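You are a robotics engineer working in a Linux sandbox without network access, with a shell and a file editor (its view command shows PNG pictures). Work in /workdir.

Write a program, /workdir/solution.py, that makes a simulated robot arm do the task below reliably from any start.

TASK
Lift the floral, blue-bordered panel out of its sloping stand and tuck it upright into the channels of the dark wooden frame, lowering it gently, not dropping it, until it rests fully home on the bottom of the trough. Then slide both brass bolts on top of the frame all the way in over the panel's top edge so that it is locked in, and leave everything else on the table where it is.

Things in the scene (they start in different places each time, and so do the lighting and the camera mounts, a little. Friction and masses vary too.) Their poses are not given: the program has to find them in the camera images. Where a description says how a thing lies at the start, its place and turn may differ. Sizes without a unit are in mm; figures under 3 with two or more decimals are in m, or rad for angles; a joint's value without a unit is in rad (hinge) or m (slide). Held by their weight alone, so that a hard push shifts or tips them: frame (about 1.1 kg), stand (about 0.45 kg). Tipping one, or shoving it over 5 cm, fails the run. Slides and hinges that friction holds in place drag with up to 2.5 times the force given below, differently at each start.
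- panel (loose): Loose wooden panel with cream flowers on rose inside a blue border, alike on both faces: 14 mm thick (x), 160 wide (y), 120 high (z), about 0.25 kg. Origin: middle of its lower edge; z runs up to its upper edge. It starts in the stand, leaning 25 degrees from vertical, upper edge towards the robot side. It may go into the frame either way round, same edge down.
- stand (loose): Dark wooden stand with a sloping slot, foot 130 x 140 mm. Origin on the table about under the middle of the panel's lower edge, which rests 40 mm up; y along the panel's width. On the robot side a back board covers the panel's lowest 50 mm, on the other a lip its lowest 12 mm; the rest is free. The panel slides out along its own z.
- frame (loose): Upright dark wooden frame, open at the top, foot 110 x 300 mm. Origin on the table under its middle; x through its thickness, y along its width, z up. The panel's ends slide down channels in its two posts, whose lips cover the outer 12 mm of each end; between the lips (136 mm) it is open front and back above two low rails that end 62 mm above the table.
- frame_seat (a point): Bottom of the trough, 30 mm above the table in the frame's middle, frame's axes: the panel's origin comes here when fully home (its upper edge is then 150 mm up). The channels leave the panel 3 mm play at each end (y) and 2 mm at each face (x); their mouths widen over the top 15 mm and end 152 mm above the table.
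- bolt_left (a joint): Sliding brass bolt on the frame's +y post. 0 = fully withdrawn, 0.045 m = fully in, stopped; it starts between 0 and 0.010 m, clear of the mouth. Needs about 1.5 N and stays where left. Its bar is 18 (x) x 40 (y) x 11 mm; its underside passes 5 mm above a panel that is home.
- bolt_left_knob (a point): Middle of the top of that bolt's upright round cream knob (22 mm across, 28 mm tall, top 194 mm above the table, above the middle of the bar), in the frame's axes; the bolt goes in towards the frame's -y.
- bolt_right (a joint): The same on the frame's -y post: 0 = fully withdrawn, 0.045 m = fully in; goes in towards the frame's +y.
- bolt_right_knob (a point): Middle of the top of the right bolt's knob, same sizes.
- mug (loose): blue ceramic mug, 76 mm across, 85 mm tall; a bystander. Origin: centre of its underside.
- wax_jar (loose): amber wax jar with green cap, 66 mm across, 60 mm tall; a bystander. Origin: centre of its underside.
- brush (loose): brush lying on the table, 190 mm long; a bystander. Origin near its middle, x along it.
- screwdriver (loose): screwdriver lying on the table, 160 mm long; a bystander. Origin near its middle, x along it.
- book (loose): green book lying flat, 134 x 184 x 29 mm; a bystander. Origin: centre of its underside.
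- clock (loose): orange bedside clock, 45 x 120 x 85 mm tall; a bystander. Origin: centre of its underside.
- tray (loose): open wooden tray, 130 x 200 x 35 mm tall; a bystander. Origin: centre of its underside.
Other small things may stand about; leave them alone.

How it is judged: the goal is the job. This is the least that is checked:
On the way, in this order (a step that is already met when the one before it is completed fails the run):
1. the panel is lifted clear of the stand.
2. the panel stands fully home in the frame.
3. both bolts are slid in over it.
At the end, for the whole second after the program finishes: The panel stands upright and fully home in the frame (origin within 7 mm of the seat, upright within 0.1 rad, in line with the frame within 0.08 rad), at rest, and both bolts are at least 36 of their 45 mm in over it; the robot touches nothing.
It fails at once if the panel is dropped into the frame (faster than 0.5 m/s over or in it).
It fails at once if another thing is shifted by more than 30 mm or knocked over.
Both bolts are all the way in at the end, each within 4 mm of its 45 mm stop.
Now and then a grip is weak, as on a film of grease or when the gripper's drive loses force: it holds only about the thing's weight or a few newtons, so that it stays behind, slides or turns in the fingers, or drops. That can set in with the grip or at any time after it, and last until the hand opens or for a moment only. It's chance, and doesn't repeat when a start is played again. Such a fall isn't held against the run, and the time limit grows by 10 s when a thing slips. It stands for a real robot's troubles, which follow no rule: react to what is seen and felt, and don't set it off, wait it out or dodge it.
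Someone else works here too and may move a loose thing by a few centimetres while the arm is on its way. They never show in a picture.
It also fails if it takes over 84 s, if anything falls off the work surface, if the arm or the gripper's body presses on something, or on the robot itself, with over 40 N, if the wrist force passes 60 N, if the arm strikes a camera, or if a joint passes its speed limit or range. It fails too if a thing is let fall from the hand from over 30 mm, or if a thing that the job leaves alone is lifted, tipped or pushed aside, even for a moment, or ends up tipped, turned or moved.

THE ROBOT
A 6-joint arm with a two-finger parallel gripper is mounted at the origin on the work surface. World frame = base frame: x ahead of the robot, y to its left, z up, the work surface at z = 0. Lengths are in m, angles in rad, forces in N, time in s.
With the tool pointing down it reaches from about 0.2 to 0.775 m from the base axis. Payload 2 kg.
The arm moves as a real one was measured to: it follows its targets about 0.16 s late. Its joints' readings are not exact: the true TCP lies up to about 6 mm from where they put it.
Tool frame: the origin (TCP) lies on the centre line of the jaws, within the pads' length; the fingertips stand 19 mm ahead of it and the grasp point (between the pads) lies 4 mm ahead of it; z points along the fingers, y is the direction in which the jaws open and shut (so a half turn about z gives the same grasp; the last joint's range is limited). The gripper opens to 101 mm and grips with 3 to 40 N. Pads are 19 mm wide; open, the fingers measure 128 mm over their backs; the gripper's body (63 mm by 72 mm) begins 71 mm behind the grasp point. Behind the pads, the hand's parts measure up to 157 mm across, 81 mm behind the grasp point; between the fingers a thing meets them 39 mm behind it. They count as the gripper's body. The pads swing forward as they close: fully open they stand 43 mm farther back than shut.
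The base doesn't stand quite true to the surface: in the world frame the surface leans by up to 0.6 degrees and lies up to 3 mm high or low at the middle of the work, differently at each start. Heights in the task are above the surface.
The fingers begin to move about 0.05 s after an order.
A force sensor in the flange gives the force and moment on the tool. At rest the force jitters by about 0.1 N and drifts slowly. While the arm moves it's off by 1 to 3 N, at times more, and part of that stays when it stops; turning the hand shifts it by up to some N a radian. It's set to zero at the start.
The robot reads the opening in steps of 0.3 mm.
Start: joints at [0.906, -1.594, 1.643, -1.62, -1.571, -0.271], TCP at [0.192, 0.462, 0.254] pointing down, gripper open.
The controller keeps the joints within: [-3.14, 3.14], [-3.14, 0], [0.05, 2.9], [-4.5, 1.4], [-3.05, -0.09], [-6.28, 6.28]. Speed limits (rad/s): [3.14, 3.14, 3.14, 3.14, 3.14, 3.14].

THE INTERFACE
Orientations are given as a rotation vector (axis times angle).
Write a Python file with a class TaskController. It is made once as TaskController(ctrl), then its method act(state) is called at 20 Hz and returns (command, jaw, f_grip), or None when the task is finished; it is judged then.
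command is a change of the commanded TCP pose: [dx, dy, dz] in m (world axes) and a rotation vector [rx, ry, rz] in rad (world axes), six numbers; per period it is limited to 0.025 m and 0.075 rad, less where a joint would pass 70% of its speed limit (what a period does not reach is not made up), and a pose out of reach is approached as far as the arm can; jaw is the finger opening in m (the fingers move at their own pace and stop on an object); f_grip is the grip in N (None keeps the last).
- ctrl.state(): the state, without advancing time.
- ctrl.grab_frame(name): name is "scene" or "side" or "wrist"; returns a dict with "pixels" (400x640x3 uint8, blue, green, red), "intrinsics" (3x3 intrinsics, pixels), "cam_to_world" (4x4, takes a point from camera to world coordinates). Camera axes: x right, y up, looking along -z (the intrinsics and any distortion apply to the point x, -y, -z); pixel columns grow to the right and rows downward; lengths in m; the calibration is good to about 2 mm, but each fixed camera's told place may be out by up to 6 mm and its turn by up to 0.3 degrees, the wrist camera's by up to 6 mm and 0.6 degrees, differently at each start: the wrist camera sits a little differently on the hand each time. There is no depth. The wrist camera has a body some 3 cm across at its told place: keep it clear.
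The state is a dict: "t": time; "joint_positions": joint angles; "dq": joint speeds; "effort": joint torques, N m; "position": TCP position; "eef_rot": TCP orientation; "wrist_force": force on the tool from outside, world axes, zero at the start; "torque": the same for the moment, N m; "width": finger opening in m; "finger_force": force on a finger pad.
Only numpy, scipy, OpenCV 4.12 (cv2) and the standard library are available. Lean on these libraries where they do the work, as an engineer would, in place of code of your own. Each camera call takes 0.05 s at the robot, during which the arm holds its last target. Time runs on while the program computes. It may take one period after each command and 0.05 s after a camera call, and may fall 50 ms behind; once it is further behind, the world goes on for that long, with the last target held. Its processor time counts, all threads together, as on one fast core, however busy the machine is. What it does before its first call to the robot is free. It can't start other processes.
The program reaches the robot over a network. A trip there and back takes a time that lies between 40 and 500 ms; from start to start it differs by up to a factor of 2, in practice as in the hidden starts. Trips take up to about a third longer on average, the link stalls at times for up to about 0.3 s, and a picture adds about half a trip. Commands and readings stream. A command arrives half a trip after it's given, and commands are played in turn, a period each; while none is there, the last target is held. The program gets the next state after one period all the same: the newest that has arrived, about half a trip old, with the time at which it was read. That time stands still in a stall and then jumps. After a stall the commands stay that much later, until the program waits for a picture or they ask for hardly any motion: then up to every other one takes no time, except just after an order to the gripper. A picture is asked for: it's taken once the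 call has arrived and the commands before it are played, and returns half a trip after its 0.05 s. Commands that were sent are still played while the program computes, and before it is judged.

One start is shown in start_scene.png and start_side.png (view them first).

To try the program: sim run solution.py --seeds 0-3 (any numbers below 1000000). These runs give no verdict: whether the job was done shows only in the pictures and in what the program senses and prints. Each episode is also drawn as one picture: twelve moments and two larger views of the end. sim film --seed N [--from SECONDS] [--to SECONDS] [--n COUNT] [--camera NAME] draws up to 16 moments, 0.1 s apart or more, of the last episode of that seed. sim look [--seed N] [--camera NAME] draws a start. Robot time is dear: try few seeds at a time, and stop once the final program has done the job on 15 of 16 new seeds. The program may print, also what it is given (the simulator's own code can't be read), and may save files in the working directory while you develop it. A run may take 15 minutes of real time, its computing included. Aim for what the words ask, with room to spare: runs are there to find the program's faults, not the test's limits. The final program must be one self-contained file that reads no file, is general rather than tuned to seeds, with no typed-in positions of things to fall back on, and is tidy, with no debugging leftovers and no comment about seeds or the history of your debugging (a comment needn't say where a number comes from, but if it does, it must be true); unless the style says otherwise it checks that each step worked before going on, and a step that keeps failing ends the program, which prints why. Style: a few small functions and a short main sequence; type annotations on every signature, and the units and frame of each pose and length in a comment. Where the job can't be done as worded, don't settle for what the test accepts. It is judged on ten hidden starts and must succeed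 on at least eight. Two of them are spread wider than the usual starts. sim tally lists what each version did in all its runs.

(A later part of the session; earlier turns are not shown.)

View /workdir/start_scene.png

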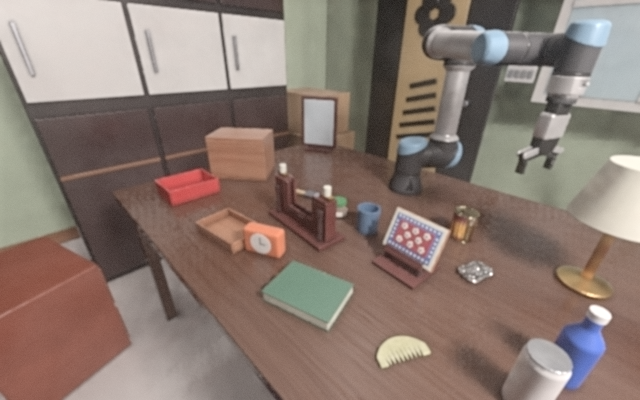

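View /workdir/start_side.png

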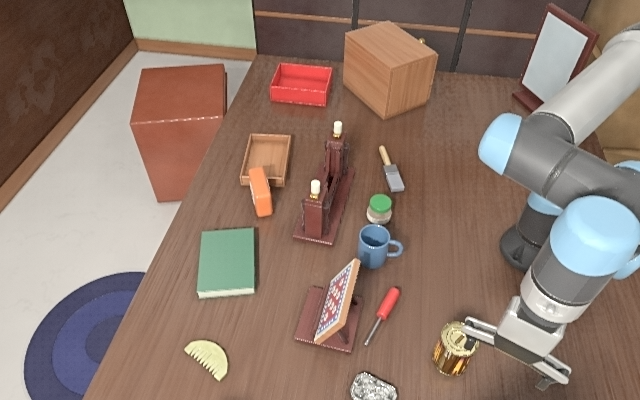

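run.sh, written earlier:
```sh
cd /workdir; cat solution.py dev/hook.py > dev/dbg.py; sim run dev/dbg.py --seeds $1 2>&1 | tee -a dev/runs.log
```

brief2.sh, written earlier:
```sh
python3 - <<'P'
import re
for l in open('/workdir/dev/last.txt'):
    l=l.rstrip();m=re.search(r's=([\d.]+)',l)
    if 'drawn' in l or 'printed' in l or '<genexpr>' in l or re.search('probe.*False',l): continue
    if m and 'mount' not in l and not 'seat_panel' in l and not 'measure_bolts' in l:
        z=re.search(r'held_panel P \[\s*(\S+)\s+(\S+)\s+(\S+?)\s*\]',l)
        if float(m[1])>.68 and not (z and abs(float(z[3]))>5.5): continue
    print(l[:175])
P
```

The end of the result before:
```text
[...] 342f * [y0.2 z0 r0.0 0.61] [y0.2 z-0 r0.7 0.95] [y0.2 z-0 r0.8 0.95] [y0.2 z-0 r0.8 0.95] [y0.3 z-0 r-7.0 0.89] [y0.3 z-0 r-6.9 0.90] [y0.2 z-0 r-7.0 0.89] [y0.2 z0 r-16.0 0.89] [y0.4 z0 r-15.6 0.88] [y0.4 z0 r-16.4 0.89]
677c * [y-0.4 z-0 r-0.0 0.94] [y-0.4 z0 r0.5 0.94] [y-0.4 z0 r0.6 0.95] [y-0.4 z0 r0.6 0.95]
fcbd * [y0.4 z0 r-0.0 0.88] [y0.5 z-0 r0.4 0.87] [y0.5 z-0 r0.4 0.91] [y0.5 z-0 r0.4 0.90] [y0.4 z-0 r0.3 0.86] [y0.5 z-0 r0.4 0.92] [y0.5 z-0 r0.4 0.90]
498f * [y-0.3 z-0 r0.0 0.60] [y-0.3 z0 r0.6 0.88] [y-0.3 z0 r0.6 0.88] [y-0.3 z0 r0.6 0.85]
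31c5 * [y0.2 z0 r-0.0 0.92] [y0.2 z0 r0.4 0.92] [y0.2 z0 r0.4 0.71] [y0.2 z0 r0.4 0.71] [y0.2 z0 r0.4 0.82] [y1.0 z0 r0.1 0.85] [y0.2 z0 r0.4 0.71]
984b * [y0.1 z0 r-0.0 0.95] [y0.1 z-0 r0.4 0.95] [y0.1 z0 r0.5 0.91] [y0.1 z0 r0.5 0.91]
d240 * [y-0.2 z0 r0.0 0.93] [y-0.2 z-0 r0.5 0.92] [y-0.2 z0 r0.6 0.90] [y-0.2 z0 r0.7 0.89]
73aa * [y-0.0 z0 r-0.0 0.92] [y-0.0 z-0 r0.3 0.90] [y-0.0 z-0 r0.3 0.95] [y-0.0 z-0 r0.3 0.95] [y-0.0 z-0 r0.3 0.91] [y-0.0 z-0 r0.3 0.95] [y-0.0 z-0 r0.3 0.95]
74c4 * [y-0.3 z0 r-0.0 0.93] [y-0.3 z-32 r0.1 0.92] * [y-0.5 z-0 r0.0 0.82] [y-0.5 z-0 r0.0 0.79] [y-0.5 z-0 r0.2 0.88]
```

```bash
cd /workdir && cat -n solution.py | sed -n 1,470p
```

```bash
cd /workdir && cat -n solution.py | sed -n 470,900p
```

```bash
cd /workdir && cat dev/hook.py dev/run.sh dev/brief2.sh; sim tally | tail -30
```

```text
     1	"""Lift the floral panel out of its stand, lower it into the frame and slide both bolts over it.
     2	
     3	Everything is measured with the wrist camera, by fitting edge models of the frame and the panel
     4	to its pictures. Lengths are in m, angles in rad and forces in N unless a comment says mm. A pose
     5	is a 4x4 matrix, in the world frame unless a comment names another.
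     6	"""
     7	from __future__ import annotations
     8	
     9	from collections.abc import Callable, Generator, Iterable, Iterator, Sequence
    10	from dataclasses import dataclass, field, replace
    11	from itertools import combinations, cycle, product
    12	from typing import Any
    13	
    14	import cv2
    15	import numpy as np
    16	from scipy.linalg import eigvalsh, inv
    17	from scipy.optimize import least_squares
    18	from scipy.spatial.transform import Rotation
    19	
    20	cv2.setNumThreads(1)
    21	
    22	Array = np.ndarray
    23	Pose = np.ndarray
    24	MM = 1e-3
    25	
    26	# Sizes in m; heights are above the table, in the frame's axes.
    27	PANEL_THICKNESS = 0.014
    28	PANEL_MIDDLE = 0.060  # above its lower edge
    29	GRIP_HEIGHT = 0.097  # of the TCP above the panel's lower edge; a panel's pose has its origin here
    30	SEAT_HEIGHT = 0.030
    31	MOUTH_HEIGHT = 0.152
    32	KNOB_TOP = 0.194
    33	KNOB_RADIUS = 0.011
    34	KNOB_OUT = 0.120  # along y, from the frame's middle to the knob of a fully withdrawn bolt
    35	BOLT_TRAVEL = 0.045
    36	BOLT_SIDES = (1, -1)  # sign of the frame's y on the left and the right post
    37	
    38	
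    39	# ---------------------------------------------------------------- geometry
    40	
    41	def pose_of(position: Sequence[float] = (0, 0, 0), rotvec: Sequence[float] = (0, 0, 0)) -> Pose:
    42	    """Pose from a position (m) and a rotation vector (rad)."""
    43	    pose = np.eye(4)
    44	    pose[:3, :3] = cv2.Rodrigues(np.array(rotvec, float))[0]
    45	    pose[:3, 3] = position
    46	    return pose
    47	
    48	
    49	def shift(x: float = 0, y: float = 0, z: float = 0) -> Pose:
    50	    """Pure translation (m)."""
    51	    return pose_of((x, y, z))
    52	
    53	
    54	def rotvec_of(pose: Pose) -> Array:
    55	    """Rotation vector (rad) of a pose."""
    56	    return Rotation.from_matrix(pose[:3, :3]).as_rotvec()
    57	
    58	
    59	def apply(pose: Pose, points: Array) -> Array:
    60	    """Points (m) taken from a pose's own frame to its parent frame."""
    61	    return points @ pose[:3, :3].T + pose[:3, 3]
    62	
    63	
    64	def gap(a: Pose, b: Pose) -> tuple[float, float]:
    65	    """Distance (m) and angle (rad) between two poses in the same frame."""
    66	    between = inv(a) @ b
    67	    return float(np.linalg.norm(between[:3, 3])), float(np.linalg.norm(rotvec_of(between)))
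    68	
    69	
    70	# ---------------------------------------------------------------- edge models
    71	
    72	@dataclass(frozen=True)
    73	class Model:
    74	    """Edge samples and solid boxes of a thing, in m in its own frame."""
    75	    points: Array    # (n, 3)
    76	    tangents: Array  # (n, 3), unit
    77	    slides: Array    # (n, 2), how far a point goes along y per unit travel of each bolt
    78	    boxes: Array     # (m, 2, 3), low and high corners; they hide what lies behind them
    79	
    80	
    81	def outline(corners: Sequence[Sequence[float]], step: float, slide: Sequence[int] = (0, 0)) -> Array:
    82	    """Rows of point (m), tangent and slide, about every `step` mm along a polyline given in mm."""
    83	    rows = []
    84	    for start, end in zip(np.array(corners[:-1], float), np.array(corners[1:], float)):
    85	        length = np.linalg.norm(end - start)
    86	        count = max(1, round(length / step))
    87	        points = np.linspace(start, end, 2 * count + 1)[1::2] * MM
    88	        rows.append(np.c_[points, np.tile([*(end - start) / length, *slide], (count, 1))])
    89	    return np.vstack(rows)
    90	
    91	
    92	def rectangle(centre: Sequence[float], half_a: Sequence[float], half_b: Sequence[float]) -> Array:
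    93	    """Closed polyline round a rectangle, from its centre and two half sides, in their units."""
    94	    return centre + np.array([(-1, -1), (1, -1), (1, 1), (-1, 1), (-1, -1)]) @ [half_a, half_b]
    95	
    96	
    97	def solid(*spans: Sequence[float]) -> Array:
    98	    """Box (m) from its x, y and z spans in mm."""
    99	    return np.sort(np.array(spans, float).T, axis=0) * MM
   100	
   101	
   102	def model_of(outlines: Sequence[Array], boxes: Sequence[Array]) -> Model:
   103	    return Model(*np.hsplit(np.vstack(outlines), (3, 6)), np.array(boxes))
   104	
   105	
   106	def frame_model() -> Model:
   107	    """The frame with its bolts withdrawn; the figures are in mm in its own axes."""
   108	    edges = [outline(rectangle((0, 0, 14), (54.5, 0, 0), (0, 150, 0)), 6)]  # foot
   109	    boxes = [solid((-55, 55), (-150, 150), (0, 14))]
   110	    for x in (1, -1):
   111	        edges += [outline([(x * 9, -68, 61), (x * 9, 68, 61)], 8)]  # rail
   112	        boxes += [solid((x * 9, x * 19), (-83, 83), (14, 61))]
   113	    for x, y in product((1, -1), BOLT_SIDES):
   114	        lip = [(9, 68, 62), (9, 68, 137), (14, 68, 152), (19.5, 68, 152)]
   115	        edges += [outline(np.array(lip) * (x, y, 1), 3),
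   116	                  outline([(x * 14, y * 68, 152), (x * 14, y * 83, 152)], 4),
   117	                  outline([(x * 19, y * 68, 62), (x * 19, y * 68, 137)], 5)]
   118	        boxes += [solid((x * 9, x * 19), (y * 68, y * 83), (14, 137)),
   119	                  solid((x * 14, x * 19), (y * 68, y * 83), (137, 151)),
   120	                  solid((x * 22, x * 38), (y * 103, y * 121), (14, 122))]  # turned pillar
   121	    for y, slide in zip(BOLT_SIDES, ((-1, 0), (0, 1))):
   122	        rim = [(11 * np.cos(a), y * 120 + 11 * np.sin(a), 194) for a in np.linspace(0, 2 * np.pi, 25)]
   123	        edges += [outline(rectangle((0, y * 114, 153), (22, 0, 0), (0, 26, 0)), 4),  # post
   124	                  outline(rectangle((0, y * 120, 166), (9, 0, 0), (0, 20, 0)), 3, slide),  # bar
   125	                  outline(rim, 3, slide)]  # knob
   126	        boxes += [solid((-22, 22), (y * 88, y * 140), (14, 153)), solid((-22, 22), (y * 83, y * 88), (14, 137))]
   127	    return model_of(edges, boxes)
   128	
   129	
   130	def with_bolts(model: Model, bolts: Array) -> Model:
   131	    """The frame's model with its bolts slid in by the given travel (m)."""
   132	    boxes = list(model.boxes)
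   133	    for side, travel in zip(BOLT_SIDES, bolts):
   134	        y = side * (KNOB_OUT - travel) / MM
   135	        boxes += [solid((-9, 9), (y - 20, y + 20), (155, 166)),
   136	                  solid((-10, 10), (y - 10, y + 10), (166, 193))]
   137	    points = model.points + np.outer(model.slides @ bolts, (0, 1, 0))
   138	    return replace(model, points=points, boxes=np.array(boxes))
   139	
   140	
   141	def panel_model() -> Model:
   142	    """The panel's outline; the figures are in mm, a little under size for its rounded edges."""
   143	    middle, face, end, top = (PANEL_MIDDLE - GRIP_HEIGHT) / MM, 6.8, 79.7, 59.7
   144	    edges = [outline(rectangle((x, 0, middle), (0, end, 0), (0, 0, top)), 4) for x in (face, -face)]
   145	    edges += [outline([(-6, y, middle + z), (6, y, middle + z)], 1.5)
   146	              for y, z in product((end, -end), (top, -top))]
   147	    return model_of(edges, [solid((-face, face), (-end, end), (middle - top, middle + top))])
   148	
   149	
   150	def face_pattern() -> Array:
   151	    """Lightness of the middle of the panel's face, centred on it; a pixel is about a mm."""
   152	    y, z = np.meshgrid(np.arange(-72, 73), np.arange(-47, 48))
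   153	    dots = [*product(np.linspace(-61, 61, 11), (42.5, -42.5)),
   154	            *product((62.3, -62.3), np.linspace(-24.6, 24.6, 5))]
   155	    flowers = [*product((-35.5, 0, 35.5), (20.4, -20.4)), (-17.8, 0), (17.8, 0)]
   156	    cream = np.abs(y) > 69
   157	    for centres, inner, outer in ((dots, -1, 3.7), (flowers, 2.2, 9)):
   158	        distance = np.min([np.hypot(y - a, z - b) for a, b in centres], axis=0)
   159	        cream |= (inner < distance) & (distance < outer)
   160	    field = np.where((np.abs(y) < 55) & (np.abs(z) < 35), 0.45, 0.55)
   161	    return cv2.GaussianBlur(np.float32(np.where(cream, 1, field)), None, 1)
   162	
   163	
   164	def hand_boxes(width: float) -> Array:
   165	    """Boxes (m, tool frame) round the gripper's body, fingers and links at an opening (m)."""
   166	    half, tip = width / MM / 2, 21 - 43 * (width / 0.101) ** 3
   167	    boxes = [solid((-16, 16), (-38, 38), (-220, -74)), solid((-9, 9), (-half, half), (-110, tip - 58))]
   168	    for y in (1, -1):
   169	        boxes += [solid((-12, 12), (y * (half - 1), y * (half + 17)), (tip - 40, tip)),
   170	                  solid((-14, 14), (y * half * 0.7, y * (half + 32)), (-110, tip - 40))]
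   171	    return np.array(boxes)
   172	
   173	
   174	FRAME = frame_model()
   175	PANEL = panel_model()
   176	PATTERN = face_pattern()
   177	PATTERN_PIXEL = 0.995 * MM
   178	
   179	
   180	# ---------------------------------------------------------------- fitting models to pictures
   181	
   182	@dataclass(frozen=True)
   183	class View:
   184	    """A wrist picture."""
   185	    lab: Array  # CIE Lab
   186	    intrinsics: Array
   187	    tool: Pose
   188	    mount: Pose  # the camera in the tool frame
   189	    screens: tuple[tuple[Pose, Array], ...]  # pose and boxes of whatever blocks the sight
   190	
   191	    @property
   192	    def camera(self) -> Pose:
   193	        return self.tool @ self.mount
   194	
   195	    def behind(self, fit: Fit, margin: float = 0.003) -> View:
   196	        """The view with one more thing, grown by a margin (m), in the way."""
   197	        return replace(self, screens=(*self.screens, (fit.pose, fit.shape.boxes + [[-margin], [margin]])))
   198	
   199	    def remounted(self, correction: Pose) -> View:
   200	        """The view with its camera moved by a correction in the camera's own frame."""
   201	        return replace(self, mount=self.mount @ correction)
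   202	
   203	    def project(self, points: Array) -> Array:
   204	        """Pixels of world points (m)."""
   205	        camera = self.camera
   206	        image = ((points - camera[:3, 3]) @ camera[:3, :3] * (1, -1, -1)) @ self.intrinsics.T
   207	        return image[:, :2] / np.maximum(image[:, 2:], MM)
   208	
   209	    def on_level(self, pixel: Sequence[float], height: float) -> Array:
   210	        """World point (m) at a world height (m) that a pixel looks at."""
   211	        camera = self.camera
   212	        ray = camera[:3, :3] @ (inv(self.intrinsics) @ [*pixel, 1] * (1, -1, -1))
   213	        return camera[:3, 3] + ray * (height - camera[2, 3]) / ray[2]
   214	
   215	
   216	@dataclass(frozen=True)
   217	class Fit:
   218	    """Where a thing is, and how well the pictures bear that out."""
   219	    model: Model
   220	    pose: Pose
   221	    bolts: Array = field(default_factory=lambda: np.zeros(2))  # the frame's bolts' travel, m
   222	    remount: Pose = field(default_factory=pose_of)  # correction to the camera, in its own frame
   223	    support: float = 0.0  # 0 to 1
   224	
   225	    @property
   226	    def shape(self) -> Model:
   227	        return with_bolts(self.model, self.bolts) if self.model is FRAME else self.model
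   228	
   229	    def changed(self, change: Array) -> Fit:
   230	        """Changed by 14 figures (m, rad): 6 for the pose in its own axes, 2 bolts, 6 for the camera."""
   231	        return Fit(self.model, self.pose @ pose_of(change[:3], change[3:6]), self.bolts + change[6:8],
   232	                   self.remount @ pose_of(change[8:11], change[11:]))
   233	
   234	
   235	NOTHING = Fit(PANEL, pose_of())
   236	
   237	
   238	@dataclass(frozen=True)
   239	class Matches:
   240	    """The picture edges found near a model's visible samples, in pixels."""
   241	    index: Array    # of the samples
   242	    normals: Array  # unit, across the model's edge
   243	    found: Array    # where the picture's edge is
   244	    offsets: Array  # how far that is from the sample
   245	    clarity: Array  # 0 for no edge to 1 for a clear one
   246	    weights: Array  # 0 for an edge that points at the camera to 1 for one seen square
   247	
   248	
   249	def hidden(eye: Array, points: Array, boxes: Array) -> Array:
   250	    """Which points lie in or behind a box as seen from the eye; all in m in one frame."""
   251	    rays = (points - eye + 1e-12).T[:, None]
   252	    low, high = (((boxes[:, side] + inset - eye).T[..., None] / rays)
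   253	                 for side, inset in ((0, 0.3 * MM), (1, -0.3 * MM)))
   254	    enter, leave = np.minimum(low, high).max(axis=0), np.maximum(low, high).min(axis=0)
   255	    return ((enter < leave) & (enter < 1) & (leave > 0)).any(axis=0)
   256	
   257	
   258	def visible(view: View, shape: Model, pose: Pose) -> Array:
   259	    """Indices of the samples in sight of a model at a pose."""
   260	    points = apply(pose, shape.points)
   261	    pixels = view.project(points)
   262	    seen = ((pixels > 4) & (pixels < np.array(view.lab.shape[1::-1]) - 5)).all(axis=1)
   263	    for screen, boxes in ((pose, shape.boxes), *view.screens):
   264	        to_screen = inv(screen)
   265	        seen &= ~hidden(apply(to_screen, view.camera[:3, 3]), apply(to_screen, points), boxes)
   266	    return np.flatnonzero(seen)
   267	
   268	
   269	def strongest_steps(profiles: Array, steps: Array) -> tuple[Array, Array]:
   270	    """Place (pixels) and size (Lab per pixel) of the clearest, nearest step in each colour profile."""
   271	    emphasis = (1, 3, 3)  # the frame differs from the table more in hue than in lightness
   272	    slope = np.linalg.norm((profiles[:, 2:] - profiles[:, :-2]) * emphasis, axis=2)
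   273	    before, middle, after = slope[:, :-2], slope[:, 1:-1], slope[:, 2:]
   274	    peaks = np.where((middle >= before) & (middle > after), middle, 0)
   275	    places = steps[2:-2]
   276	    nearness = np.exp(-(places / places[-1]) ** 2)
   277	    best = np.arange(len(peaks)), (np.sqrt(peaks) * nearness).argmax(axis=1)
   278	    bend = np.minimum((before - 2 * middle + after)[best], -1e-6)
   279	    return places[best[1]] + np.clip(0.25 * (before - after)[best] / bend, -0.5, 0.5), peaks[best]
   280	
   281	
   282	def match_edges(view: View, fit: Fit, reach: float) -> Matches:
   283	    """Search `reach` pixels to both sides of each visible sample for a picture edge."""
   284	    view, shape = view.remounted(fit.remount), fit.shape
   285	    points, tangents = apply(fit.pose, shape.points), shape.tangents @ fit.pose[:3, :3].T
   286	    index = visible(view, shape, fit.pose)
   287	    if not len(index):
   288	        return Matches(index, *np.empty((2, 0, 2)), *np.empty((3, 0)))
   289	    pixels = view.project(points[index])
   290	    along = view.project(points[index] + MM * tangents[index]) - pixels
   291	    along /= np.linalg.norm(along, axis=1, keepdims=True) + 1e-9
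   292	    normals = along[:, ::-1] * (1, -1)
   293	    steps = np.arange(-reach - 1, reach + 1.1, 0.5)
   294	    across = pixels[:, None] + steps[:, None] * normals[:, None]
   295	    profiles = np.mean([cv2.remap(view.lab, np.float32(across + side * along[:, None]), None,
   296	                                  cv2.INTER_LINEAR, borderMode=cv2.BORDER_REPLICATE)
   297	                        for side in (-1, 0, 1)], axis=0)
   298	    offsets, sizes = strongest_steps(profiles, steps)
   299	    sight = points[index] - view.camera[:3, 3]
   300	    weights = np.linalg.norm(np.cross(sight, tangents[index]), axis=1) / np.linalg.norm(sight, axis=1)
   301	    return Matches(index, normals, pixels + offsets[:, None] * normals, np.abs(offsets),
   302	                   np.clip((sizes - 2) / 4, 0, 1), weights)
   303	
   304	
   305	def support(view: View, fit: Fit, tolerance: float = 1.2) -> float:
   306	    """Share of a fit's edges within `tolerance` pixels of picture edges, in the worst direction."""
   307	    found = match_edges(view, fit, round(tolerance + 1))
   308	    hits = found.weights * found.clarity * (found.offsets < tolerance)
   309	    matched, total = (found.normals.T * weights @ found.normals for weights in (hits, found.weights))
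   310	    return float(eigvalsh(matched, total + np.eye(2))[0])
   311	
   312	
   313	def solve(views: Sequence[View], matches: Sequence[Matches], guess: Fit, spread: Array,
   314	          start: Array, noise: float) -> Array:
   315	    """The change to a guess that best fits edges matched to within `noise` pixels."""
   316	    free = np.eye(len(spread))[spread > 0] * spread
   317	
   318	    def residuals(unknowns: Array) -> Array:
   319	        fit = guess.changed(unknowns @ free)
   320	        points = apply(fit.pose, fit.model.points + np.outer(fit.model.slides @ fit.bolts, (0, 1, 0)))
   321	        errors = [np.sqrt(m.weights) * m.clarity
   322	                  * ((view.remounted(fit.remount).project(points[m.index]) - m.found) * m.normals).sum(1)
   323	                  for view, m in zip(views, matches)]
   324	        return np.concatenate([*errors, unknowns])
   325	
   326	    return least_squares(residuals, start[spread > 0] / spread[spread > 0], loss="soft_l1",
   327	                         f_scale=noise, max_nfev=5, ftol=1e-3).x @ free
   328	
   329	
   330	def refine(views: Sequence[View], guess: Fit, spread: Sequence[float],
   331	           reaches: Sequence[int] = (7, 7, 5, 4, 4, 3, 2, 2), starts: Sequence[Fit] = ()) -> Fit:
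   332	    """Fit a model to pictures, in rounds that search `reaches` pixels for its edges.
   333	
   334	    `spread` is how far off the guess may be, as in Fit.changed. If `starts` gives a fit for each
   335	    view, an opening round takes its edges from those.
   336	    """
   337	    spreads, change = np.pad(np.array(spread, float), (0, 14 - len(spread))), np.zeros(14)
   338	    if starts:
   339	        matches = [match_edges(view, start, 2) for view, start in zip(views, starts)]
   340	        change = solve(views, matches, guess, spreads, change, 10)
   341	    for reach in reaches:
   342	        matches = [match_edges(view, guess.changed(change), reach) for view in views]
   343	        change = solve(views, matches, guess, spreads, change, reach / 4)
   344	    fit = guess.changed(change)
   345	    return replace(fit, support=min(support(view, fit) for view in views))
   346	
   347	
   348	def track(view: View, last: Fit, spread: Sequence[float]) -> Fit:
   349	    """Fit a thing that is probably where it was; a wide search is only a second choice."""
   350	    near = refine([view], last, spread, (3, 3, 2, 2))
   351	    if near.support > 0.75:
   352	        return near
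   353	    wide = refine([view], last, spread)
   354	    return wide if wide.support > near.support + 0.05 else near
   355	
   356	
   357	def best_fit(view: View, guesses: Iterable[Fit], spread: Sequence[float], keep: int = 3) -> Fit:
   358	    """Refine the most promising guesses and return the best; its support is 0 if there are none."""
   359	    ranked = sorted(guesses, key=lambda guess: -support(view, guess, 2.5))[:keep]
   360	    return max((refine([view], guess, spread) for guess in ranked),
   361	               key=lambda fit: fit.support, default=NOTHING)
   362	
   363	
   364	# ---------------------------------------------------------------- first guesses from a picture
   365	
   366	def knob_spots(view: View, height: float) -> list[Array]:
   367	    """World points (m), at the knobs' world height (m), of bright round spots next to brass."""
   368	    radius = view.intrinsics[0, 0] * KNOB_RADIUS / (view.camera[2, 3] - height)  # pixels
   369	    light, red, yellow = cv2.split(view.lab)
   370	    window = np.ones((2 * round(3.5 * radius) + 1,) * 2, np.uint8)
   371	    brass = cv2.dilate(np.uint8((yellow > 20) & (red < 0.4 * yellow)), window)
   372	    spots = cv2.GaussianBlur(light, None, 0.6 * radius) - cv2.GaussianBlur(light, None, 1.3 * radius)
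   373	    peaks = (spots == cv2.dilate(spots, np.ones((15, 15)))) & (light > 75) & (brass > 0)
   374	    rows, columns = np.nonzero(peaks)
   375	    return [view.on_level((columns[i], rows[i]), height) for i in np.argsort(-spots[peaks])[:20]]
   376	
   377	
   378	def frame_guesses(view: View, level: float) -> list[Fit]:
   379	    """Frames, on a table at a world height (m), that pairs of knob-like spots could belong to."""
   380	    knobs = sorted(knob_spots(view, level + KNOB_TOP - 0.007), key=lambda knob: knob[1])
   381	    guesses = []
   382	    for right, left in combinations(knobs, 2):
   383	        travel = KNOB_OUT - np.linalg.norm(left - right) / 2
   384	        yaw = np.arctan2(right[0] - left[0], left[1] - right[1])
   385	        if -0.01 < travel < BOLT_TRAVEL + 0.01:
   386	            pose = pose_of((*(left + right)[:2] / 2, level), (0, 0, yaw))
   387	            guesses += [Fit(FRAME, pose @ shift(y=y), np.clip(travel + np.array([y, -y]), 0, BOLT_TRAVEL))
   388	                        for y in (-0.004, 0, 0.004)]
   389	    return guesses
   390	
   391	
   392	def rose_fields(view: View) -> list[Array]:
   393	    """Convex outlines (pixels) of rose patches that border on blue, the longest border first."""
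   394	    _, red, yellow = cv2.split(view.lab)
   395	    near = np.ones((11, 11), np.uint8)
   396	    blue = np.uint8((yellow < -6) & (red < 12))
   397	    border = np.uint8((red > 18) & (yellow < 0.7 * red)) & cv2.dilate(blue, near)
   398	    _, labels, stats, _ = cv2.connectedComponentsWithStats(cv2.dilate(border, near))
   399	    areas = stats[:, cv2.CC_STAT_AREA]
   400	    hulls = []
   401	    for label in 1 + np.argsort(-areas[1:])[:3]:
   402	        if areas[label] > 600:
   403	            patch = (labels == label) & (border > 0)
   404	            patch &= red > 0.7 * np.percentile(red[patch], 90)  # the dark wood is a duller red
   405	            hulls.append(cv2.convexHull(cv2.findNonZero(np.uint8(patch))))
   406	    return hulls
   407	
   408	
   409	def align_face(view: View, quad: Array) -> Fit:
   410	    """The panel whose rose field has about these corners (pixels); support is a correlation."""
   411	    corners = rectangle((0, 0), (55, 0), (0, 35))[:4]  # pattern pixels from the face's middle
   412	    in_pattern = np.float32(corners + np.array(PATTERN.shape[::-1]) // 2)
   413	    warp = np.float32(cv2.getPerspectiveTransform(in_pattern, quad))
   414	    try:
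   415	        for blur in (9, 3):
   416	            likeness, warp = cv2.findTransformECC(
   417	                PATTERN, view.lab[..., 0].copy(), warp, cv2.MOTION_HOMOGRAPHY,
   418	                (cv2.TERM_CRITERIA_COUNT | cv2.TERM_CRITERIA_EPS, 25, 1e-4), None, blur)
   419	    except cv2.error:  # it did not converge
   420	        return NOTHING
   421	    _, rotvec, position = cv2.solvePnP(np.c_[np.full(4, 7.5), corners] * PATTERN_PIXEL,
   422	                                       cv2.perspectiveTransform(in_pattern[None], warp)[0],
   423	                                       view.intrinsics, None, flags=cv2.SOLVEPNP_SQPNP)
   424	    middle = view.camera @ np.diag([1.0, -1, -1, 1]) @ pose_of(position.ravel(), rotvec.ravel())
   425	    if middle[2, 2] < 0:  # the pattern is alike upside down
   426	        middle = middle @ pose_of(rotvec=(np.pi, 0, 0))
   427	    if not -0.02 < middle[2, 3] < 0.25:
   428	        return NOTHING
   429	    return Fit(PANEL, middle @ shift(z=GRIP_HEIGHT - PANEL_MIDDLE), support=likeness)
   430	
   431	
   432	def panel_by_face(view: View) -> Fit:
   433	    """The panel in a picture of its face, with its z upwards and its x towards the camera."""
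   434	    fits = [NOTHING]
   435	    for hull in (hull for hull in rose_fields(view) if len(hull) >= 4):
   436	        quad = np.float32(cv2.approxPolyN(hull, 4)).reshape(4, 2)
   437	        quad = quad[::-1] if cv2.contourArea(quad, oriented=True) > 0 else quad
   438	        fits += [align_face(view, np.roll(quad, turn, axis=0)) for turn in (0, 1)]
   439	    return max(fits, key=lambda fit: fit.support)
   440	
   441	
   442	# ---------------------------------------------------------------- the robot
   443	
   444	PERIOD = 0.05  # s
   445	GRIP, SOFT_GRIP = 17.0, 6.0  # N
   446	JAW_WIDE, JAW_READY = 0.1, 0.055  # m
   447	LOOK_REACH = 0.72  # m from the base axis, as far out as a picture is taken from
   448	
   449	Command = tuple[Array, float, float]  # TCP step (m and rad, world axes), jaw opening (m), grip (N)
   450	Steps = Generator[Command, None, Any]
   451	
   452	
   453	def path(start: Pose, goal: Pose, speed: float) -> list[Pose]:
   454	    """Poses, one a period, along a straight line with smooth ramps and a top speed in m/s."""
   455	    wrist = shift(z=-0.31)  # in the tool frame; tilting the tool swings it far
   456	    distance, angle = max(gap(start, goal), gap(start @ wrist, goal @ wrist))
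   457	    cruise = max(distance / speed, angle / 1.3, np.sqrt(distance))  # s
   458	    ramp = min(cruise, 0.1 + 1.5 * speed)  # s
   459	    rates = np.convolve(np.ones(int(cruise / PERIOD) + 1), np.hanning(int(ramp / PERIOD) + 3)[1:-1])
   460	    offset, turn = goal[:3, 3] - start[:3, 3], rotvec_of(inv(start) @ goal)
   461	    return [shift(*share * offset) @ start @ pose_of(rotvec=share * turn)
   462	            for share in np.cumsum(rates) / rates.sum()]
   463	
   464	
   465	def within_reach(pose: Pose) -> Pose:
   466	    """A pose to look from, drawn in towards the base axis if it is far out."""
   467	    excess = max(0.0, 1 - LOOK_REACH / np.linalg.norm(pose[:2, 3]))
   468	    return shift(*-excess * pose[:2, 3]) @ pose
   469	
   470
```

```text
   470	
   471	class Robot:
   472	    """Smooth moves, the gripper and the wrist camera. Poses are of the TCP."""
   473	
   474	    def __init__(self, ctrl: Any) -> None:
   475	        self.ctrl = ctrl
   476	        self.state = ctrl.state()
   477	        self.target = self.pose
   478	        self.jaw = JAW_WIDE
   479	        self.grip = GRIP
   480	        self.told_mount = inv(self.pose) @ ctrl.grab_frame("wrist")["cam_to_world"]  # tool frame
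   481	        self.mount = self.told_mount
   482	
   483	    @property
   484	    def pose(self) -> Pose:
   485	        return pose_of(self.state["position"], self.state["eef_rot"])
   486	
   487	    def arrived(self) -> bool:
   488	        distance, angle = gap(self.pose, self.target)
   489	        return distance < 1 * MM and angle < 0.01
   490	
   491	    def step_to(self, target: Pose) -> Command:
   492	        """The command that takes the commanded pose to a nearby one."""
   493	        step = np.r_[target[:3, 3] - self.target[:3, 3], rotvec_of(target @ inv(self.target))]
   494	        self.target = target
   495	        return step, self.jaw, self.grip
   496	
   497	    def wait(self, seconds: float, until: Callable[[], bool] = lambda: False) -> Steps:
   498	        """Hold still for a time, or until a condition is met. Returns whether it was."""
   499	        for _ in range(round(seconds / PERIOD)):
   500	            if until():
   501	                return True
   502	            yield self.step_to(self.target)
   503	        return False
   504	
   505	    def move(self, goal: Pose, speed: float = 0.32) -> Steps:
   506	        """Go straight to a pose at up to `speed` m/s."""
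   507	        for pose in path(self.target, goal, speed):
   508	            yield self.step_to(pose)
   509	
   510	    def settle(self) -> Steps:
   511	        """Wait for the arm to reach its target, and make up for any motion it left out."""
   512	        if not (yield from self.wait(1.5, self.arrived)):
   513	            goal, self.target = self.target, self.pose
   514	            yield from self.move(goal)
   515	
   516	    def probe(self, goal: Pose, speed: float, limit: float) -> Steps:
   517	        """Move to a pose, but stop where the force changes by `limit` N or the hand loses its load.
   518	
   519	        Returns whether it stopped for that.
   520	        """
   521	        tare, width = self.state["wrist_force"], self.state["width"]
   522	
   523	        def upset() -> bool:
   524	            lost = self.jaw == 0 and not self.holds(width)
   525	            return lost or bool(np.linalg.norm(self.state["wrist_force"] - tare) > limit)
   526	
   527	        for pose in path(self.target, goal, speed):
   528	            if upset():
   529	                break
   530	            yield self.step_to(pose)
   531	        yield from self.wait(1.2, lambda: upset() or self.arrived())
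   532	        if not upset():
   533	            return False
   534	        yield from self.move(self.pose)
   535	        return True
   536	
   537	    def open(self) -> Steps:
   538	        self.jaw, self.grip = JAW_READY, GRIP
   539	        yield from self.wait(2, lambda: self.state["width"] > 0.03)
   540	
   541	    def close(self, size: float) -> Steps:
   542	        """Grip. Returns whether a thing of about that size (m) is in the hand."""
   543	        self.jaw = 0.0
   544	        yield from self.wait(2, lambda: self.state["width"] < size + 3 * MM)
   545	        yield from self.wait(0.15)
   546	        return self.holds(size)
   547	
   548	    def holds(self, size: float) -> bool:
   549	        return abs(self.state["width"] - size) < 4 * MM
   550	
   551	    def look(self) -> Steps:
   552	        """Let the arm come to rest and return a View."""
   553	        yield from self.wait(0.25)
   554	        shot = self.ctrl.grab_frame("wrist")
   555	        self.state = self.ctrl.state()
   556	        if not self.arrived() and np.abs(self.state["dq"]).max() < 0.005:
   557	            self.target = self.pose
   558	        tool = shot["cam_to_world"] @ inv(self.told_mount)
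   559	        lab = cv2.cvtColor(np.float32(shot["pixels"]) / 255, cv2.COLOR_BGR2Lab)
   560	        return View(lab, shot["intrinsics"], tool, self.mount, ((tool, hand_boxes(self.state["width"])),))
   561	
   562	    def look_from(self, pose: Pose) -> Steps:
   563	        """Go to a pose, or as near it as is comfortable, and return a View."""
   564	        yield from self.move(within_reach(pose))
   565	        return (yield from self.look())
   566	
   567	
   568	# ---------------------------------------------------------------- the job
   569	
   570	DOWN = pose_of(rotvec=(np.pi, 0, 0))  # tool pointing down, camera on the far side
   571	ALONG = pose_of(rotvec=(0, 0, np.pi / 2)) @ DOWN  # jaws across a thing's x, camera on its +y side
   572	OUTLOOKS = [[shift(x, y, 0.39) @ DOWN for y in (span, -span)]  # pairs of views over the workspace
   573	            for x, span in ((0.58, 0.17), (0.53, 0.11), (0.61, 0.25))]
   574	CARRY_HEIGHT = 0.228  # m, of the panel's lower edge above the table: clear of the knobs
   575	FIRST_LIFT = 0.035  # m along the panel's z: out of the stand's slot but still along its back board
   576	GOOD_SUPPORT = 0.5
   577	
   578	# How far off a guess may be, as in Fit.changed; 0 holds a figure fixed.
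   579	FRAME_NEW = (0.01, 0.01, 0.006, 0.01, 0.01, 0.05, 0.006, 0.006)
   580	FRAME_KNOWN = (0.005, 0.005, 0, 0.002, 0.002, 0.02)
   581	BOLTS = (0.005, 0.005)
   582	CAMERA_MOUNT = (0.004, 0.004, 0.002, 0.008, 0.008, 0.008)
   583	PANEL_FROM_ABOVE = (0.004, 0.003, 0, 0, 0, 0.02)
   584	PANEL_TAKEN = (0.001, 0.002, 0, 0, 0.005, 0.005)
   585	PANEL_TURNED = (0.001, 0, 0, 0.05, 0.005, 0.005)
   586	PANEL_SLID = (0, 0, 0.004, 0.05, 0.005, 0.005)
   587	PANEL_SHOVED = (0, 0.003, 0.004, 0.05, 0.005, 0.005)
   588	PANEL_IN_FRAME = (0.001, 0.002, 0.005, 0, 0, 0.005)
   589	
   590	
   591	class Setback(Exception):
   592	    """A step did not work; the hand is empty and clear, so it may be tried again."""
   593	
   594	
   595	class Failure(Exception):
   596	    """The job cannot be finished."""
   597	
   598	
   599	@dataclass
   600	class Scene:
   601	    """What is known of the table."""
   602	    frame: Fit
   603	    panel_spots: list[Array]  # world points (m) where the panel may be, the likeliest first
   604	
   605	
   606	def persist(step: Callable[..., Steps], *arguments: Any, tries: int = 3) -> Steps:
   607	    """Run a step until it works and return its result."""
   608	    for _ in range(tries):
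   609	        try:
   610	            return (yield from step(*arguments))
   611	        except Setback as setback:
   612	            print(f"{step.__name__}: {setback}")
   613	    raise Failure(f"{step.__name__} failed {tries} times")
   614	
   615	
   616	def over_frame(frame: Fit, height: float, x: float = 0) -> Pose:
   617	    """The panel upright, its lower edge at a height (m) and x (m) in the frame's axes."""
   618	    return frame.pose @ shift(x, 0, height + GRIP_HEIGHT)
   619	
   620	
   621	def overview(robot: Robot, outlooks: Iterator[list[Pose]]) -> Steps:
   622	    """Return the Views from the next pair of outlooks; glare in one pair is not in the next."""
   623	    views = []
   624	    for outlook in next(outlooks):
   625	        views.append((yield from robot.look_from(outlook)))
   626	    return views
   627	
   628	
   629	def panel_spots(views: Iterable[View]) -> list[Array]:
   630	    """World points (m) of the patches that look like the panel's face, the largest first."""
   631	    patches = [(cv2.contourArea(hull), view.on_level(cv2.minAreaRect(hull)[0], 0.09))
   632	               for view in views for hull in rose_fields(view)]
   633	    spots: list[Array] = []
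   634	    for _, spot in sorted(patches, key=lambda patch: -patch[0]):
   635	        if all(np.linalg.norm(spot - other) > 0.06 for other in spots):
   636	            spots.append(spot)
   637	    return spots
   638	
   639	
   640	def survey(robot: Robot, outlooks: Iterator[list[Pose]]) -> Steps:
   641	    """Find the frame, calibrate the camera's mount on it from three views, and return a Scene."""
   642	    views = yield from overview(robot, outlooks)
   643	    frame = max((best_fit(view, frame_guesses(view, 0), FRAME_NEW, keep=2) for view in views),
   644	                key=lambda fit: fit.support)
   645	    if frame.support < GOOD_SUPPORT:
   646	        raise Setback("the frame is not in sight")
   647	    turned = yield from robot.look_from(frame.pose @ shift(z=0.32) @ ALONG)
   648	    fits = [refine([view], frame, FRAME_NEW) for view in views]
   649	    fits.append(best_fit(turned, [frame, *frame_guesses(turned, frame.pose[2, 3])], FRAME_NEW, keep=2))
   650	    if fits[-1].support < GOOD_SUPPORT or gap(frame.pose, fits[-1].pose)[0] > 0.03:
   651	        raise Setback("the frame has moved")
   652	    clear, starts = zip(*[pair for pair in zip([*views, turned], fits) if pair[1].support > GOOD_SUPPORT])
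   653	    frame = refine(clear, frame, FRAME_NEW + CAMERA_MOUNT, (4, 3, 3, 2, 2), starts)
   654	    distance, angle = gap(pose_of(), frame.remount)
   655	    if frame.support < GOOD_SUPPORT or distance > 0.011 or angle > 0.035:
   656	        raise Setback("the views of the frame disagree")
   657	    robot.mount = robot.mount @ frame.remount
   658	    return Scene(replace(frame, remount=pose_of()), panel_spots(views))
   659	
   660	
   661	def find_panel(robot: Robot, scene: Scene, outlooks: Iterator[list[Pose]]) -> Steps:
   662	    """Look at the panel's face from close by and return its Fit."""
   663	    if not scene.panel_spots:
   664	        scene.panel_spots = panel_spots((yield from overview(robot, outlooks)))
   665	    for spot in scene.panel_spots[:2]:
   666	        view = yield from robot.look_from(shift(spot[0] + 0.08, spot[1] - 0.015, 0.28) @ ALONG)
   667	        panel = panel_by_face(view)
   668	        if panel.support > 0.7:
   669	            scene.panel_spots = [(panel.pose @ shift(z=PANEL_MIDDLE - GRIP_HEIGHT))[:3, 3]]
   670	            return panel
   671	    scene.panel_spots = []
   672	    raise Setback("the panel is not where it was expected")
   673	
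   674	
   675	def let_go(robot: Robot) -> Steps:
   676	    """Open the hand and draw it back along the fingers, to above the knobs' height."""
   677	    yield from robot.open()
   678	    yield from robot.move(robot.target @ shift(z=-max(0.26 - robot.target[2, 3], 0)))
   679	
   680	
   681	def grasp(robot: Robot, panel: Fit) -> Steps:
   682	    """Take the panel by the middle of its upper edge. Returns the tool's pose in the panel's axes."""
   683	    if panel.pose[2, 2] < 0.6:
   684	        raise Failure("the panel lies too flat for the gripper to take it")
   685	    robot.jaw = JAW_READY
   686	    yield from robot.move(panel.pose @ shift(z=0.06) @ ALONG, 0.27)
   687	    view = yield from robot.look()
   688	    panel = refine([view], Fit(PANEL, panel.pose), PANEL_FROM_ABOVE)
   689	    if panel.support < GOOD_SUPPORT:
   690	        raise Setback("the panel has moved")
   691	    if (yield from robot.probe(panel.pose @ ALONG, 0.08, 10)):
   692	        raise Setback("the fingers ran into something")
   693	    if not (yield from robot.close(PANEL_THICKNESS)):
   694	        raise Setback("the fingers missed the panel")
   695	    view = yield from robot.look()
   696	    held = track(view, Fit(PANEL, view.tool @ inv(ALONG)), PANEL_TAKEN)
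   697	    if held.support < GOOD_SUPPORT:
   698	        raise Setback("the panel is not held by its middle")
   699	    return shift(*(inv(held.pose) @ view.tool)[:3, 3]) @ ALONG
   700	
   701	
   702	def held_panel(view: View, hold: Pose) -> Fit:
   703	    """The panel in the hand, which took it at `hold` (panel's axes) but may have let it slip.
   704	
   705	    Seen edge-on, a turn and a sideways shift look much alike, so the plainest account is preferred.
   706	    """
   707	    gripped = view.tool @ inv(hold)
   708	    guesses = [Fit(PANEL, gripped @ shift(z=-slide) @ pose_of(rotvec=(turn, 0, 0)))
   709	               for turn, slide in product(np.linspace(-0.4, 0.4, 17), (0, 0.012, 0.024, 0.036))]
   710	    held = track(view, Fit(PANEL, gripped), PANEL_SLID)
   711	    for spread in (PANEL_SLID, PANEL_SHOVED):
   712	        if held.support < 0.7:
   713	            other = best_fit(view, guesses, spread)
   714	            held = other if other.support > held.support + 0.1 else held
   715	    rise = (inv(gripped) @ held.pose)[2, 3]
   716	    if -0.005 < rise < 0.008:  # too slight a slide for this view to tell from none
   717	        return track(view, Fit(PANEL, held.pose @ shift(z=-rise)), PANEL_TURNED)
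   718	    return held
   719	
   720	
   721	def lift(robot: Robot, hold: Pose) -> Steps:
   722	    """Draw the panel out of the slot; if it does not keep its place in the hand, put it back."""
   723	    start = robot.target
   724	    yield from robot.move(start @ shift(z=-FIRST_LIFT), 0.07)
   725	    view = yield from robot.look()
   726	    if not robot.holds(PANEL_THICKNESS):
   727	        raise Setback("the panel stayed behind")
   728	    held = held_panel(view, hold)
   729	    slide, turn = gap(held.pose @ hold, view.tool)
   730	    if held.support < GOOD_SUPPORT or slide > 0.008 or turn > 0.07:
   731	        yield from robot.probe(start @ shift(z=-slide), 0.02, 6)
   732	        raise Setback("the panel slipped in the fingers")
   733	
   734	
   735	def take_panel(robot: Robot, scene: Scene, outlooks: Iterator[list[Pose]]) -> Steps:
   736	    """Find, grasp and lift the panel. Returns the tool's pose in the panel's axes."""
   737	    panel = yield from persist(find_panel, robot, scene, outlooks)
   738	    try:
   739	        hold = yield from grasp(robot, panel)
   740	        yield from lift(robot, hold)
   741	    except Setback:
   742	        yield from let_go(robot)
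   743	        raise
   744	    return hold
   745	
   746	
   747	def find_frame(view: View, last: Fit) -> Fit:
   748	    """The frame in a picture, where it was last or else elsewhere."""
   749	    frame = track(view, last, FRAME_KNOWN)
   750	    if frame.support > GOOD_SUPPORT:
   751	        return frame
   752	    return best_fit(view, frame_guesses(view, last.pose[2, 3]), FRAME_KNOWN + BOLTS)
   753	
   754	
   755	def measure_bolts(view: View, frame: Fit) -> Fit:
   756	    """The frame with each bolt at the place along its travel where the picture shows it."""
   757	    for bolt in np.eye(2, dtype=bool):
   758	        frame = max((replace(frame, bolts=np.where(bolt, travel, frame.bolts))
   759	                     for travel in np.linspace(0, BOLT_TRAVEL, 16)),
   760	                    key=lambda guess: support(view, guess, 2))
   761	    return track(view, frame, FRAME_KNOWN + BOLTS)
   762	
   763	
   764	def sight(robot: Robot, scene: Scene, first_hold: Pose) -> Steps:
   765	    """See the held panel and the frame in one picture, and update the frame.
   766	
   767	    Returns the tool's present pose in the panel's axes, or None if either is not seen.
   768	    """
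   769	    view = yield from robot.look()
   770	    if not robot.holds(PANEL_THICKNESS):
   771	        return None
   772	    held = held_panel(view, first_hold)
   773	    frame = find_frame(view.behind(held), scene.frame)
   774	    if frame.support < GOOD_SUPPORT:
   775	        return None
   776	    scene.frame = frame
   777	    return inv(held.pose) @ view.tool if held.support > GOOD_SUPPORT else None
   778	
   779	
   780	def lower(robot: Robot, frame: Fit, hold: Pose, height: float, speed: float, limit: float = 10) -> Steps:
   781	    """Line the panel up with the frame and lower its edge to a height (m). Returns whether it was
   782	    stopped by a force (N) or lost. `hold` is the tool in the panel's axes."""
   783	    present = (inv(frame.pose) @ robot.target @ inv(hold))[2, 3] - GRIP_HEIGHT
   784	    yield from robot.move(over_frame(frame, present) @ hold, 0.1)
   785	    return (yield from robot.probe(over_frame(frame, height) @ hold, speed, limit))
   786	
   787	
   788	def descend(robot: Robot, scene: Scene, first_hold: Pose) -> Steps:
   789	    """Take the panel from above the frame to its seat. Returns whether the frame is round it."""
   790	    for height, speed in ((MOUTH_HEIGHT + 0.010, 0.07), (MOUTH_HEIGHT - 0.020, 0.025)):
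   791	        hold = yield from sight(robot, scene, first_hold)
   792	        if hold is None or (yield from lower(robot, scene.frame, hold, height, speed)):
   793	            return False
   794	    if not (yield from lower(robot, scene.frame, hold, SEAT_HEIGHT + 0.010, 0.055)):
   795	        robot.grip = SOFT_GRIP  # the fingers slide on the panel rather than ram it home
   796	        yield from lower(robot, scene.frame, hold, SEAT_HEIGHT - 0.007, 0.01, limit=5)
   797	    view = yield from robot.look()
   798	    return track(view.behind(Fit(PANEL, view.tool @ inv(hold))), scene.frame, FRAME_KNOWN).support > 0.4
   799	
   800	
   801	def insert(robot: Robot, scene: Scene, hold: Pose) -> Steps:
   802	    """Carry the panel to the frame and lower it until it rests there or is lost."""
   803	    for aside in (0, -0.13, -0.13, 0.13):
   804	        robot.grip = GRIP
   805	        yaw = np.arctan2(robot.target[1, 0], robot.target[0, 0])
   806	        height = over_frame(scene.frame, CARRY_HEIGHT)[2, 3]
   807	        yield from robot.move(pose_of((*robot.target[:2, 3], height), (0, 0, yaw)) @ DOWN, 0.25)
   808	        if aside:  # from here the hand hides neither knob, so a frame that was moved is found again
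   809	            print("insert: looking for the frame again")
   810	            yield from robot.move(within_reach(over_frame(scene.frame, CARRY_HEIGHT, aside) @ ALONG), 0.25)
   811	            yield from sight(robot, scene, hold)
   812	        yield from robot.move(over_frame(scene.frame, CARRY_HEIGHT) @ ALONG, 0.25)
   813	        if (yield from descend(robot, scene, hold)) or not robot.holds(PANEL_THICKNESS):
   814	            return
   815	    raise Failure("the panel does not enter the channels")
   816	
   817	
   818	def inspect(robot: Robot, scene: Scene) -> Steps:
   819	    """Measure the frame and its bolts anew, and return the View."""
   820	    robot.jaw = JAW_WIDE
   821	    view = yield from robot.look_from(scene.frame.pose @ shift(0.03, 0, 0.31) @ ALONG)
   822	    past_panel = view.behind(Fit(PANEL, over_frame(scene.frame, SEAT_HEIGHT)), margin=0.001)
   823	    frame = find_frame(past_panel, scene.frame)
   824	    if frame.support < GOOD_SUPPORT:
   825	        raise Setback("the frame is not in sight")
   826	    scene.frame = measure_bolts(past_panel, frame)
   827	    return view
   828	
   829	
   830	def shows_wood(view: View, panel: Fit) -> bool:
   831	    """Whether the upper edge of a fitted panel has the yellow of its light wood."""
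   832	    top = 2 * PANEL_MIDDLE - GRIP_HEIGHT
   833	    pixels = view.project(apply(panel.pose, np.linspace((0, -0.05, top), (0, 0.05, top), 9)))
   834	    colours = cv2.remap(view.lab, np.float32(pixels[None]), None, cv2.INTER_NEAREST)[0]
   835	    return bool(np.median(colours[:, 2] - colours[:, 1]) > 5)
   836	
   837	
   838	def seat_panel(robot: Robot, scene: Scene, outlooks: Iterator[list[Pose]]) -> Steps:
   839	    """Take the panel from where it is to the bottom of the frame, and check that it is there."""
   840	    hold = yield from persist(take_panel, robot, scene, outlooks, tries=4)
   841	    yield from insert(robot, scene, hold)
   842	    yield from let_go(robot)
   843	    view = yield from persist(inspect, robot, scene)
   844	    home = over_frame(scene.frame, SEAT_HEIGHT)
   845	    panel = refine([view.behind(scene.frame, 0)], Fit(PANEL, home), PANEL_IN_FRAME)
   846	    if panel.support < 0.6 or gap(panel.pose, home)[0] > 0.008 or not shows_wood(view, panel):
   847	        scene.panel_spots = []
   848	        raise Setback("the panel is not home")
   849	
   850	
   851	def slide_bolt(robot: Robot, frame: Fit, side: int, travel: float) -> Steps:
   852	    """Take a bolt, now `travel` (m) in, by its knob and slide it to its stop."""
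   853	    def at(bolt: float, height: float) -> Pose:
   854	        return frame.pose @ shift(0, side * (KNOB_OUT - bolt), KNOB_TOP + height) @ ALONG
   855	
   856	    robot.jaw = JAW_READY
   857	    yield from robot.move(at(travel, 0.035))
   858	    yield from robot.settle()
   859	    if (not (yield from robot.probe(at(travel, -0.002), 0.06, 10))
   860	            and (yield from robot.close(2 * KNOB_RADIUS))):
   861	        # The frame grips the table hardly harder than a bolt drags, so bear down on it meanwhile.
   862	        yield from robot.move(at(travel, -0.0032), 0.01)
   863	        yield from robot.probe(at(BOLT_TRAVEL + 0.0015, -0.0032), 0.045, 30)
   864	        yield from robot.wait(0.2)
   865	    yield from robot.open()
   866	    yield from robot.move(shift(z=0.04) @ robot.target)
   867	
   868	
   869	def lock(robot: Robot, scene: Scene) -> Steps:
   870	    """Slide in the bolts that are not at their stops, and check that both are."""
   871	    for side, travel in zip(BOLT_SIDES, scene.frame.bolts):
   872	        if travel < BOLT_TRAVEL - 0.002:
   873	            yield from slide_bolt(robot, scene.frame, side, travel)
   874	    scene.frame = replace(scene.frame, bolts=np.full(2, BOLT_TRAVEL))
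   875	    yield from persist(inspect, robot, scene)
   876	    if scene.frame.bolts.min() < BOLT_TRAVEL - 0.002:
   877	        raise Setback(f"the bolts are only {np.round(scene.frame.bolts / MM)} mm in")
   878	
   879	
   880	def job(robot: Robot) -> Steps:
   881	    try:
   882	        outlooks = cycle(OUTLOOKS)
   883	        scene = yield from persist(survey, robot, outlooks)
   884	        yield from persist(seat_panel, robot, scene, outlooks)
   885	        yield from persist(lock, robot, scene)
   886	        print("Done: the panel is home and both bolts are in.")
   887	    except Failure as failure:
   888	        print(f"Stopped: {failure}.")
   889	
   890	
   891	class TaskController:
   892	    """Plays the job's commands, one a period."""
   893	
   894	    def __init__(self, ctrl: Any) -> None:
   895	        self.robot = Robot(ctrl)
   896	        self.steps = job(self.robot)
   897	
   898	    def act(self, state: dict[str, Any]) -> Command | None:
   899	        self.robot.state = state
   900	        return next(self.steps, None)
```

```text

import pickle, sys, os, time, hashlib
np.set_printoptions(precision=3,suppress=True,linewidth=170)
_VS=[];_LOG=[];_FITS=[];_R=[None];_depth=[0];_TXT=[]
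_print=print
def print(*a):
    t='%5.1f '%_R[0].state['t']+' '.join(map(str,a)) if _R[0] else ' '.join(map(str,a));_TXT.append(t);_print(t)
def _desc(f,ref=None):
    P=f.pose if ref is None else inv(ref)@f.pose
    return '%s %s %s s=%.2f'%((P[:3,3]*1000).round(1),np.degrees(Rotation.from_matrix(P[:3,:3]).as_euler('ZYX')).round(1),(f.bolts*1000).round(1) if f.model is FRAME else '',f.support)
_look=Robot.look
def _l(s):
    v=yield from _look(s);d=dict(v.__dict__);d.pop('lab');d['pixels']='/workdir/dev/data/%s_%d.npy'%(_TAG[0],len(_VS));np.save(d['pixels'],_last[0]);_VS.append(d);return v
Robot.look=_l
_TAG=[0];_last=[None];_fr=[None]
def _wrap(fn):
    def w(*a,**k):
        _depth[0]+=1;f=fn(*a,**k);_depth[0]-=1
        if not _depth[0]:
            who=sys._getframe(1).f_code.co_name;v=a[0][-1] if isinstance(a[0],(list,tuple)) else a[0]
            ref=v.tool@inv(ALONG) if 'held' in who or (who=='grasp' and _R[0].jaw==0) else over_frame(_fr[0],SEAT_HEIGHT) if who in('seat_panel',) and f.model is not FRAME else None
            if f.model is FRAME and f.support>.5:_fr[0]=f
            x=''
            if not np.allclose(f.remount,np.eye(4)):
                X=v.mount@f.remount@inv(v.mount);x=' mount %s %s'%((X[:3,3]*1000).round(1),np.degrees(rotvec_of(X)).round(2))
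            print('  v%d'%(len(_VS)-1),who,'F' if f.model is FRAME else 'P',_desc(f,ref)+x)
            _FITS.append((len(_VS)-1,'F' if f.model is FRAME else 'P' if f.model is PANEL else 'E',f.pose,f.bolts,f.remount,who))
        return f
    return w
track=_wrap(track);panel_by_face=_wrap(panel_by_face);refine=_wrap(refine);best_fit=_wrap(best_fit)
_probe=Robot.probe
def _p(s,goal,speed,limit,*a,**k):
    n=len(_LOG);f0=s.state['wrist_force'];who=sys._getframe(1).f_code.co_name;r=yield from _probe(s,goal,speed,limit,*a,**k)
    d=np.array([l[0]['wrist_force']-f0 for l in _LOG[n:]] or [np.zeros(3)])
    print('  probe',who,r,'left %.1f'%(gap(s.target,goal)[0]*1000),'peak',d[np.linalg.norm(d,axis=1).argmax()].round(1),'ff %.0f w %.1f'%(s.state['finger_force'],s.state['width']*1000));return r
Robot.probe=_p
class _C:
    def __init__(s,c): s.c=c
    def state(s): return s.c.state()
    def grab_frame(s,n):
        f=s.c.grab_frame(n);_last[0]=f['pixels'];return f
_TC=TaskController
class TaskController(_TC):
    def __init__(s,ctrl):
        super().__init__(_C(ctrl));_R[0]=s.robot;s.tag=hashlib.md5(_last[0].tobytes()+str(time.time()).encode()).hexdigest()[:4];_TAG[0]=s.tag;print('tag',s.tag,'t0',s.robot.ctrl.state()['t']);s.n=0
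    def save(s): pickle.dump((_VS,_LOG,_FITS,_TXT),open('/workdir/dev/data/%s.pkl'%s.tag,'wb'))
    def act(s,st):
        _LOG.append((st,s.robot.target,s.robot.jaw,s.robot.grip))
        try: c=super().act(st)
        except BaseException: s.save();raise
        if c is None or len(_VS)>s.n+1: s.n=len(_VS);s.save()
        return c
cd /workdir; cat solution.py dev/hook.py > dev/dbg.py; sim run dev/dbg.py --seeds $1 2>&1 | tee -a dev/runs.log
python3 - <<'P'
import re
for l in open('/workdir/dev/last.txt'):
    l=l.rstrip();m=re.search(r's=([\d.]+)',l)
    if 'drawn' in l or 'printed' in l or '<genexpr>' in l or re.search('probe.*False',l): continue
    if m and 'mount' not in l and not 'seat_panel' in l and not 'measure_bolts' in l:
        z=re.search(r'held_panel P \[\s*(\S+)\s+(\S+)\s+(\S+?)\s*\]',l)
        if float(m[1])>.68 and not (z and abs(float(z[3]))>5.5): continue
    print(l[:175])
P
version 1, dev/probe0.py: 1 runs, on seeds 0; peak wrist force 0 N, highest fall 0 mm, largest shift of a thing to be left alone 0 mm
version 2, dev/probe1.py: 1 runs, on seeds 0; peak wrist force 1 N, highest fall 0 mm, largest shift of a thing to be left alone 0 mm
version 3, dev/probe2.py: 1 runs, on seeds 0; peak wrist force 29 N, highest fall 0 mm, largest shift of a thing to be left alone 4 mm
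version 4, dev/dbg.py: 4 runs, on seeds 0-3; peak wrist force 83 N, highest fall 0 mm, largest shift of a thing to be left alone 21 mm
version 5, dev/dbg.py: 8 runs, on seeds 3-10; peak wrist force 41 N, highest fall 42 mm, largest shift of a thing to be left alone 79 mm
version 6, dev/dbg.py: 8 runs, on seeds 3-4,8,10-14; peak wrist force 23 N, highest fall 2 mm, largest shift of a thing to be left alone 1 mm
version 7, dev/dbg.py: 8 runs, on seeds 10,13,15-20; peak wrist force 22 N, highest fall 0 mm, largest shift of a thing to be left alone 2 mm
version 8, dev/dbg.py: 12 runs, on seeds 18,21-31; peak wrist force 56 N, highest fall 0 mm, largest shift of a thing to be left alone 2 mm
The program as it stands hasn't run.
```

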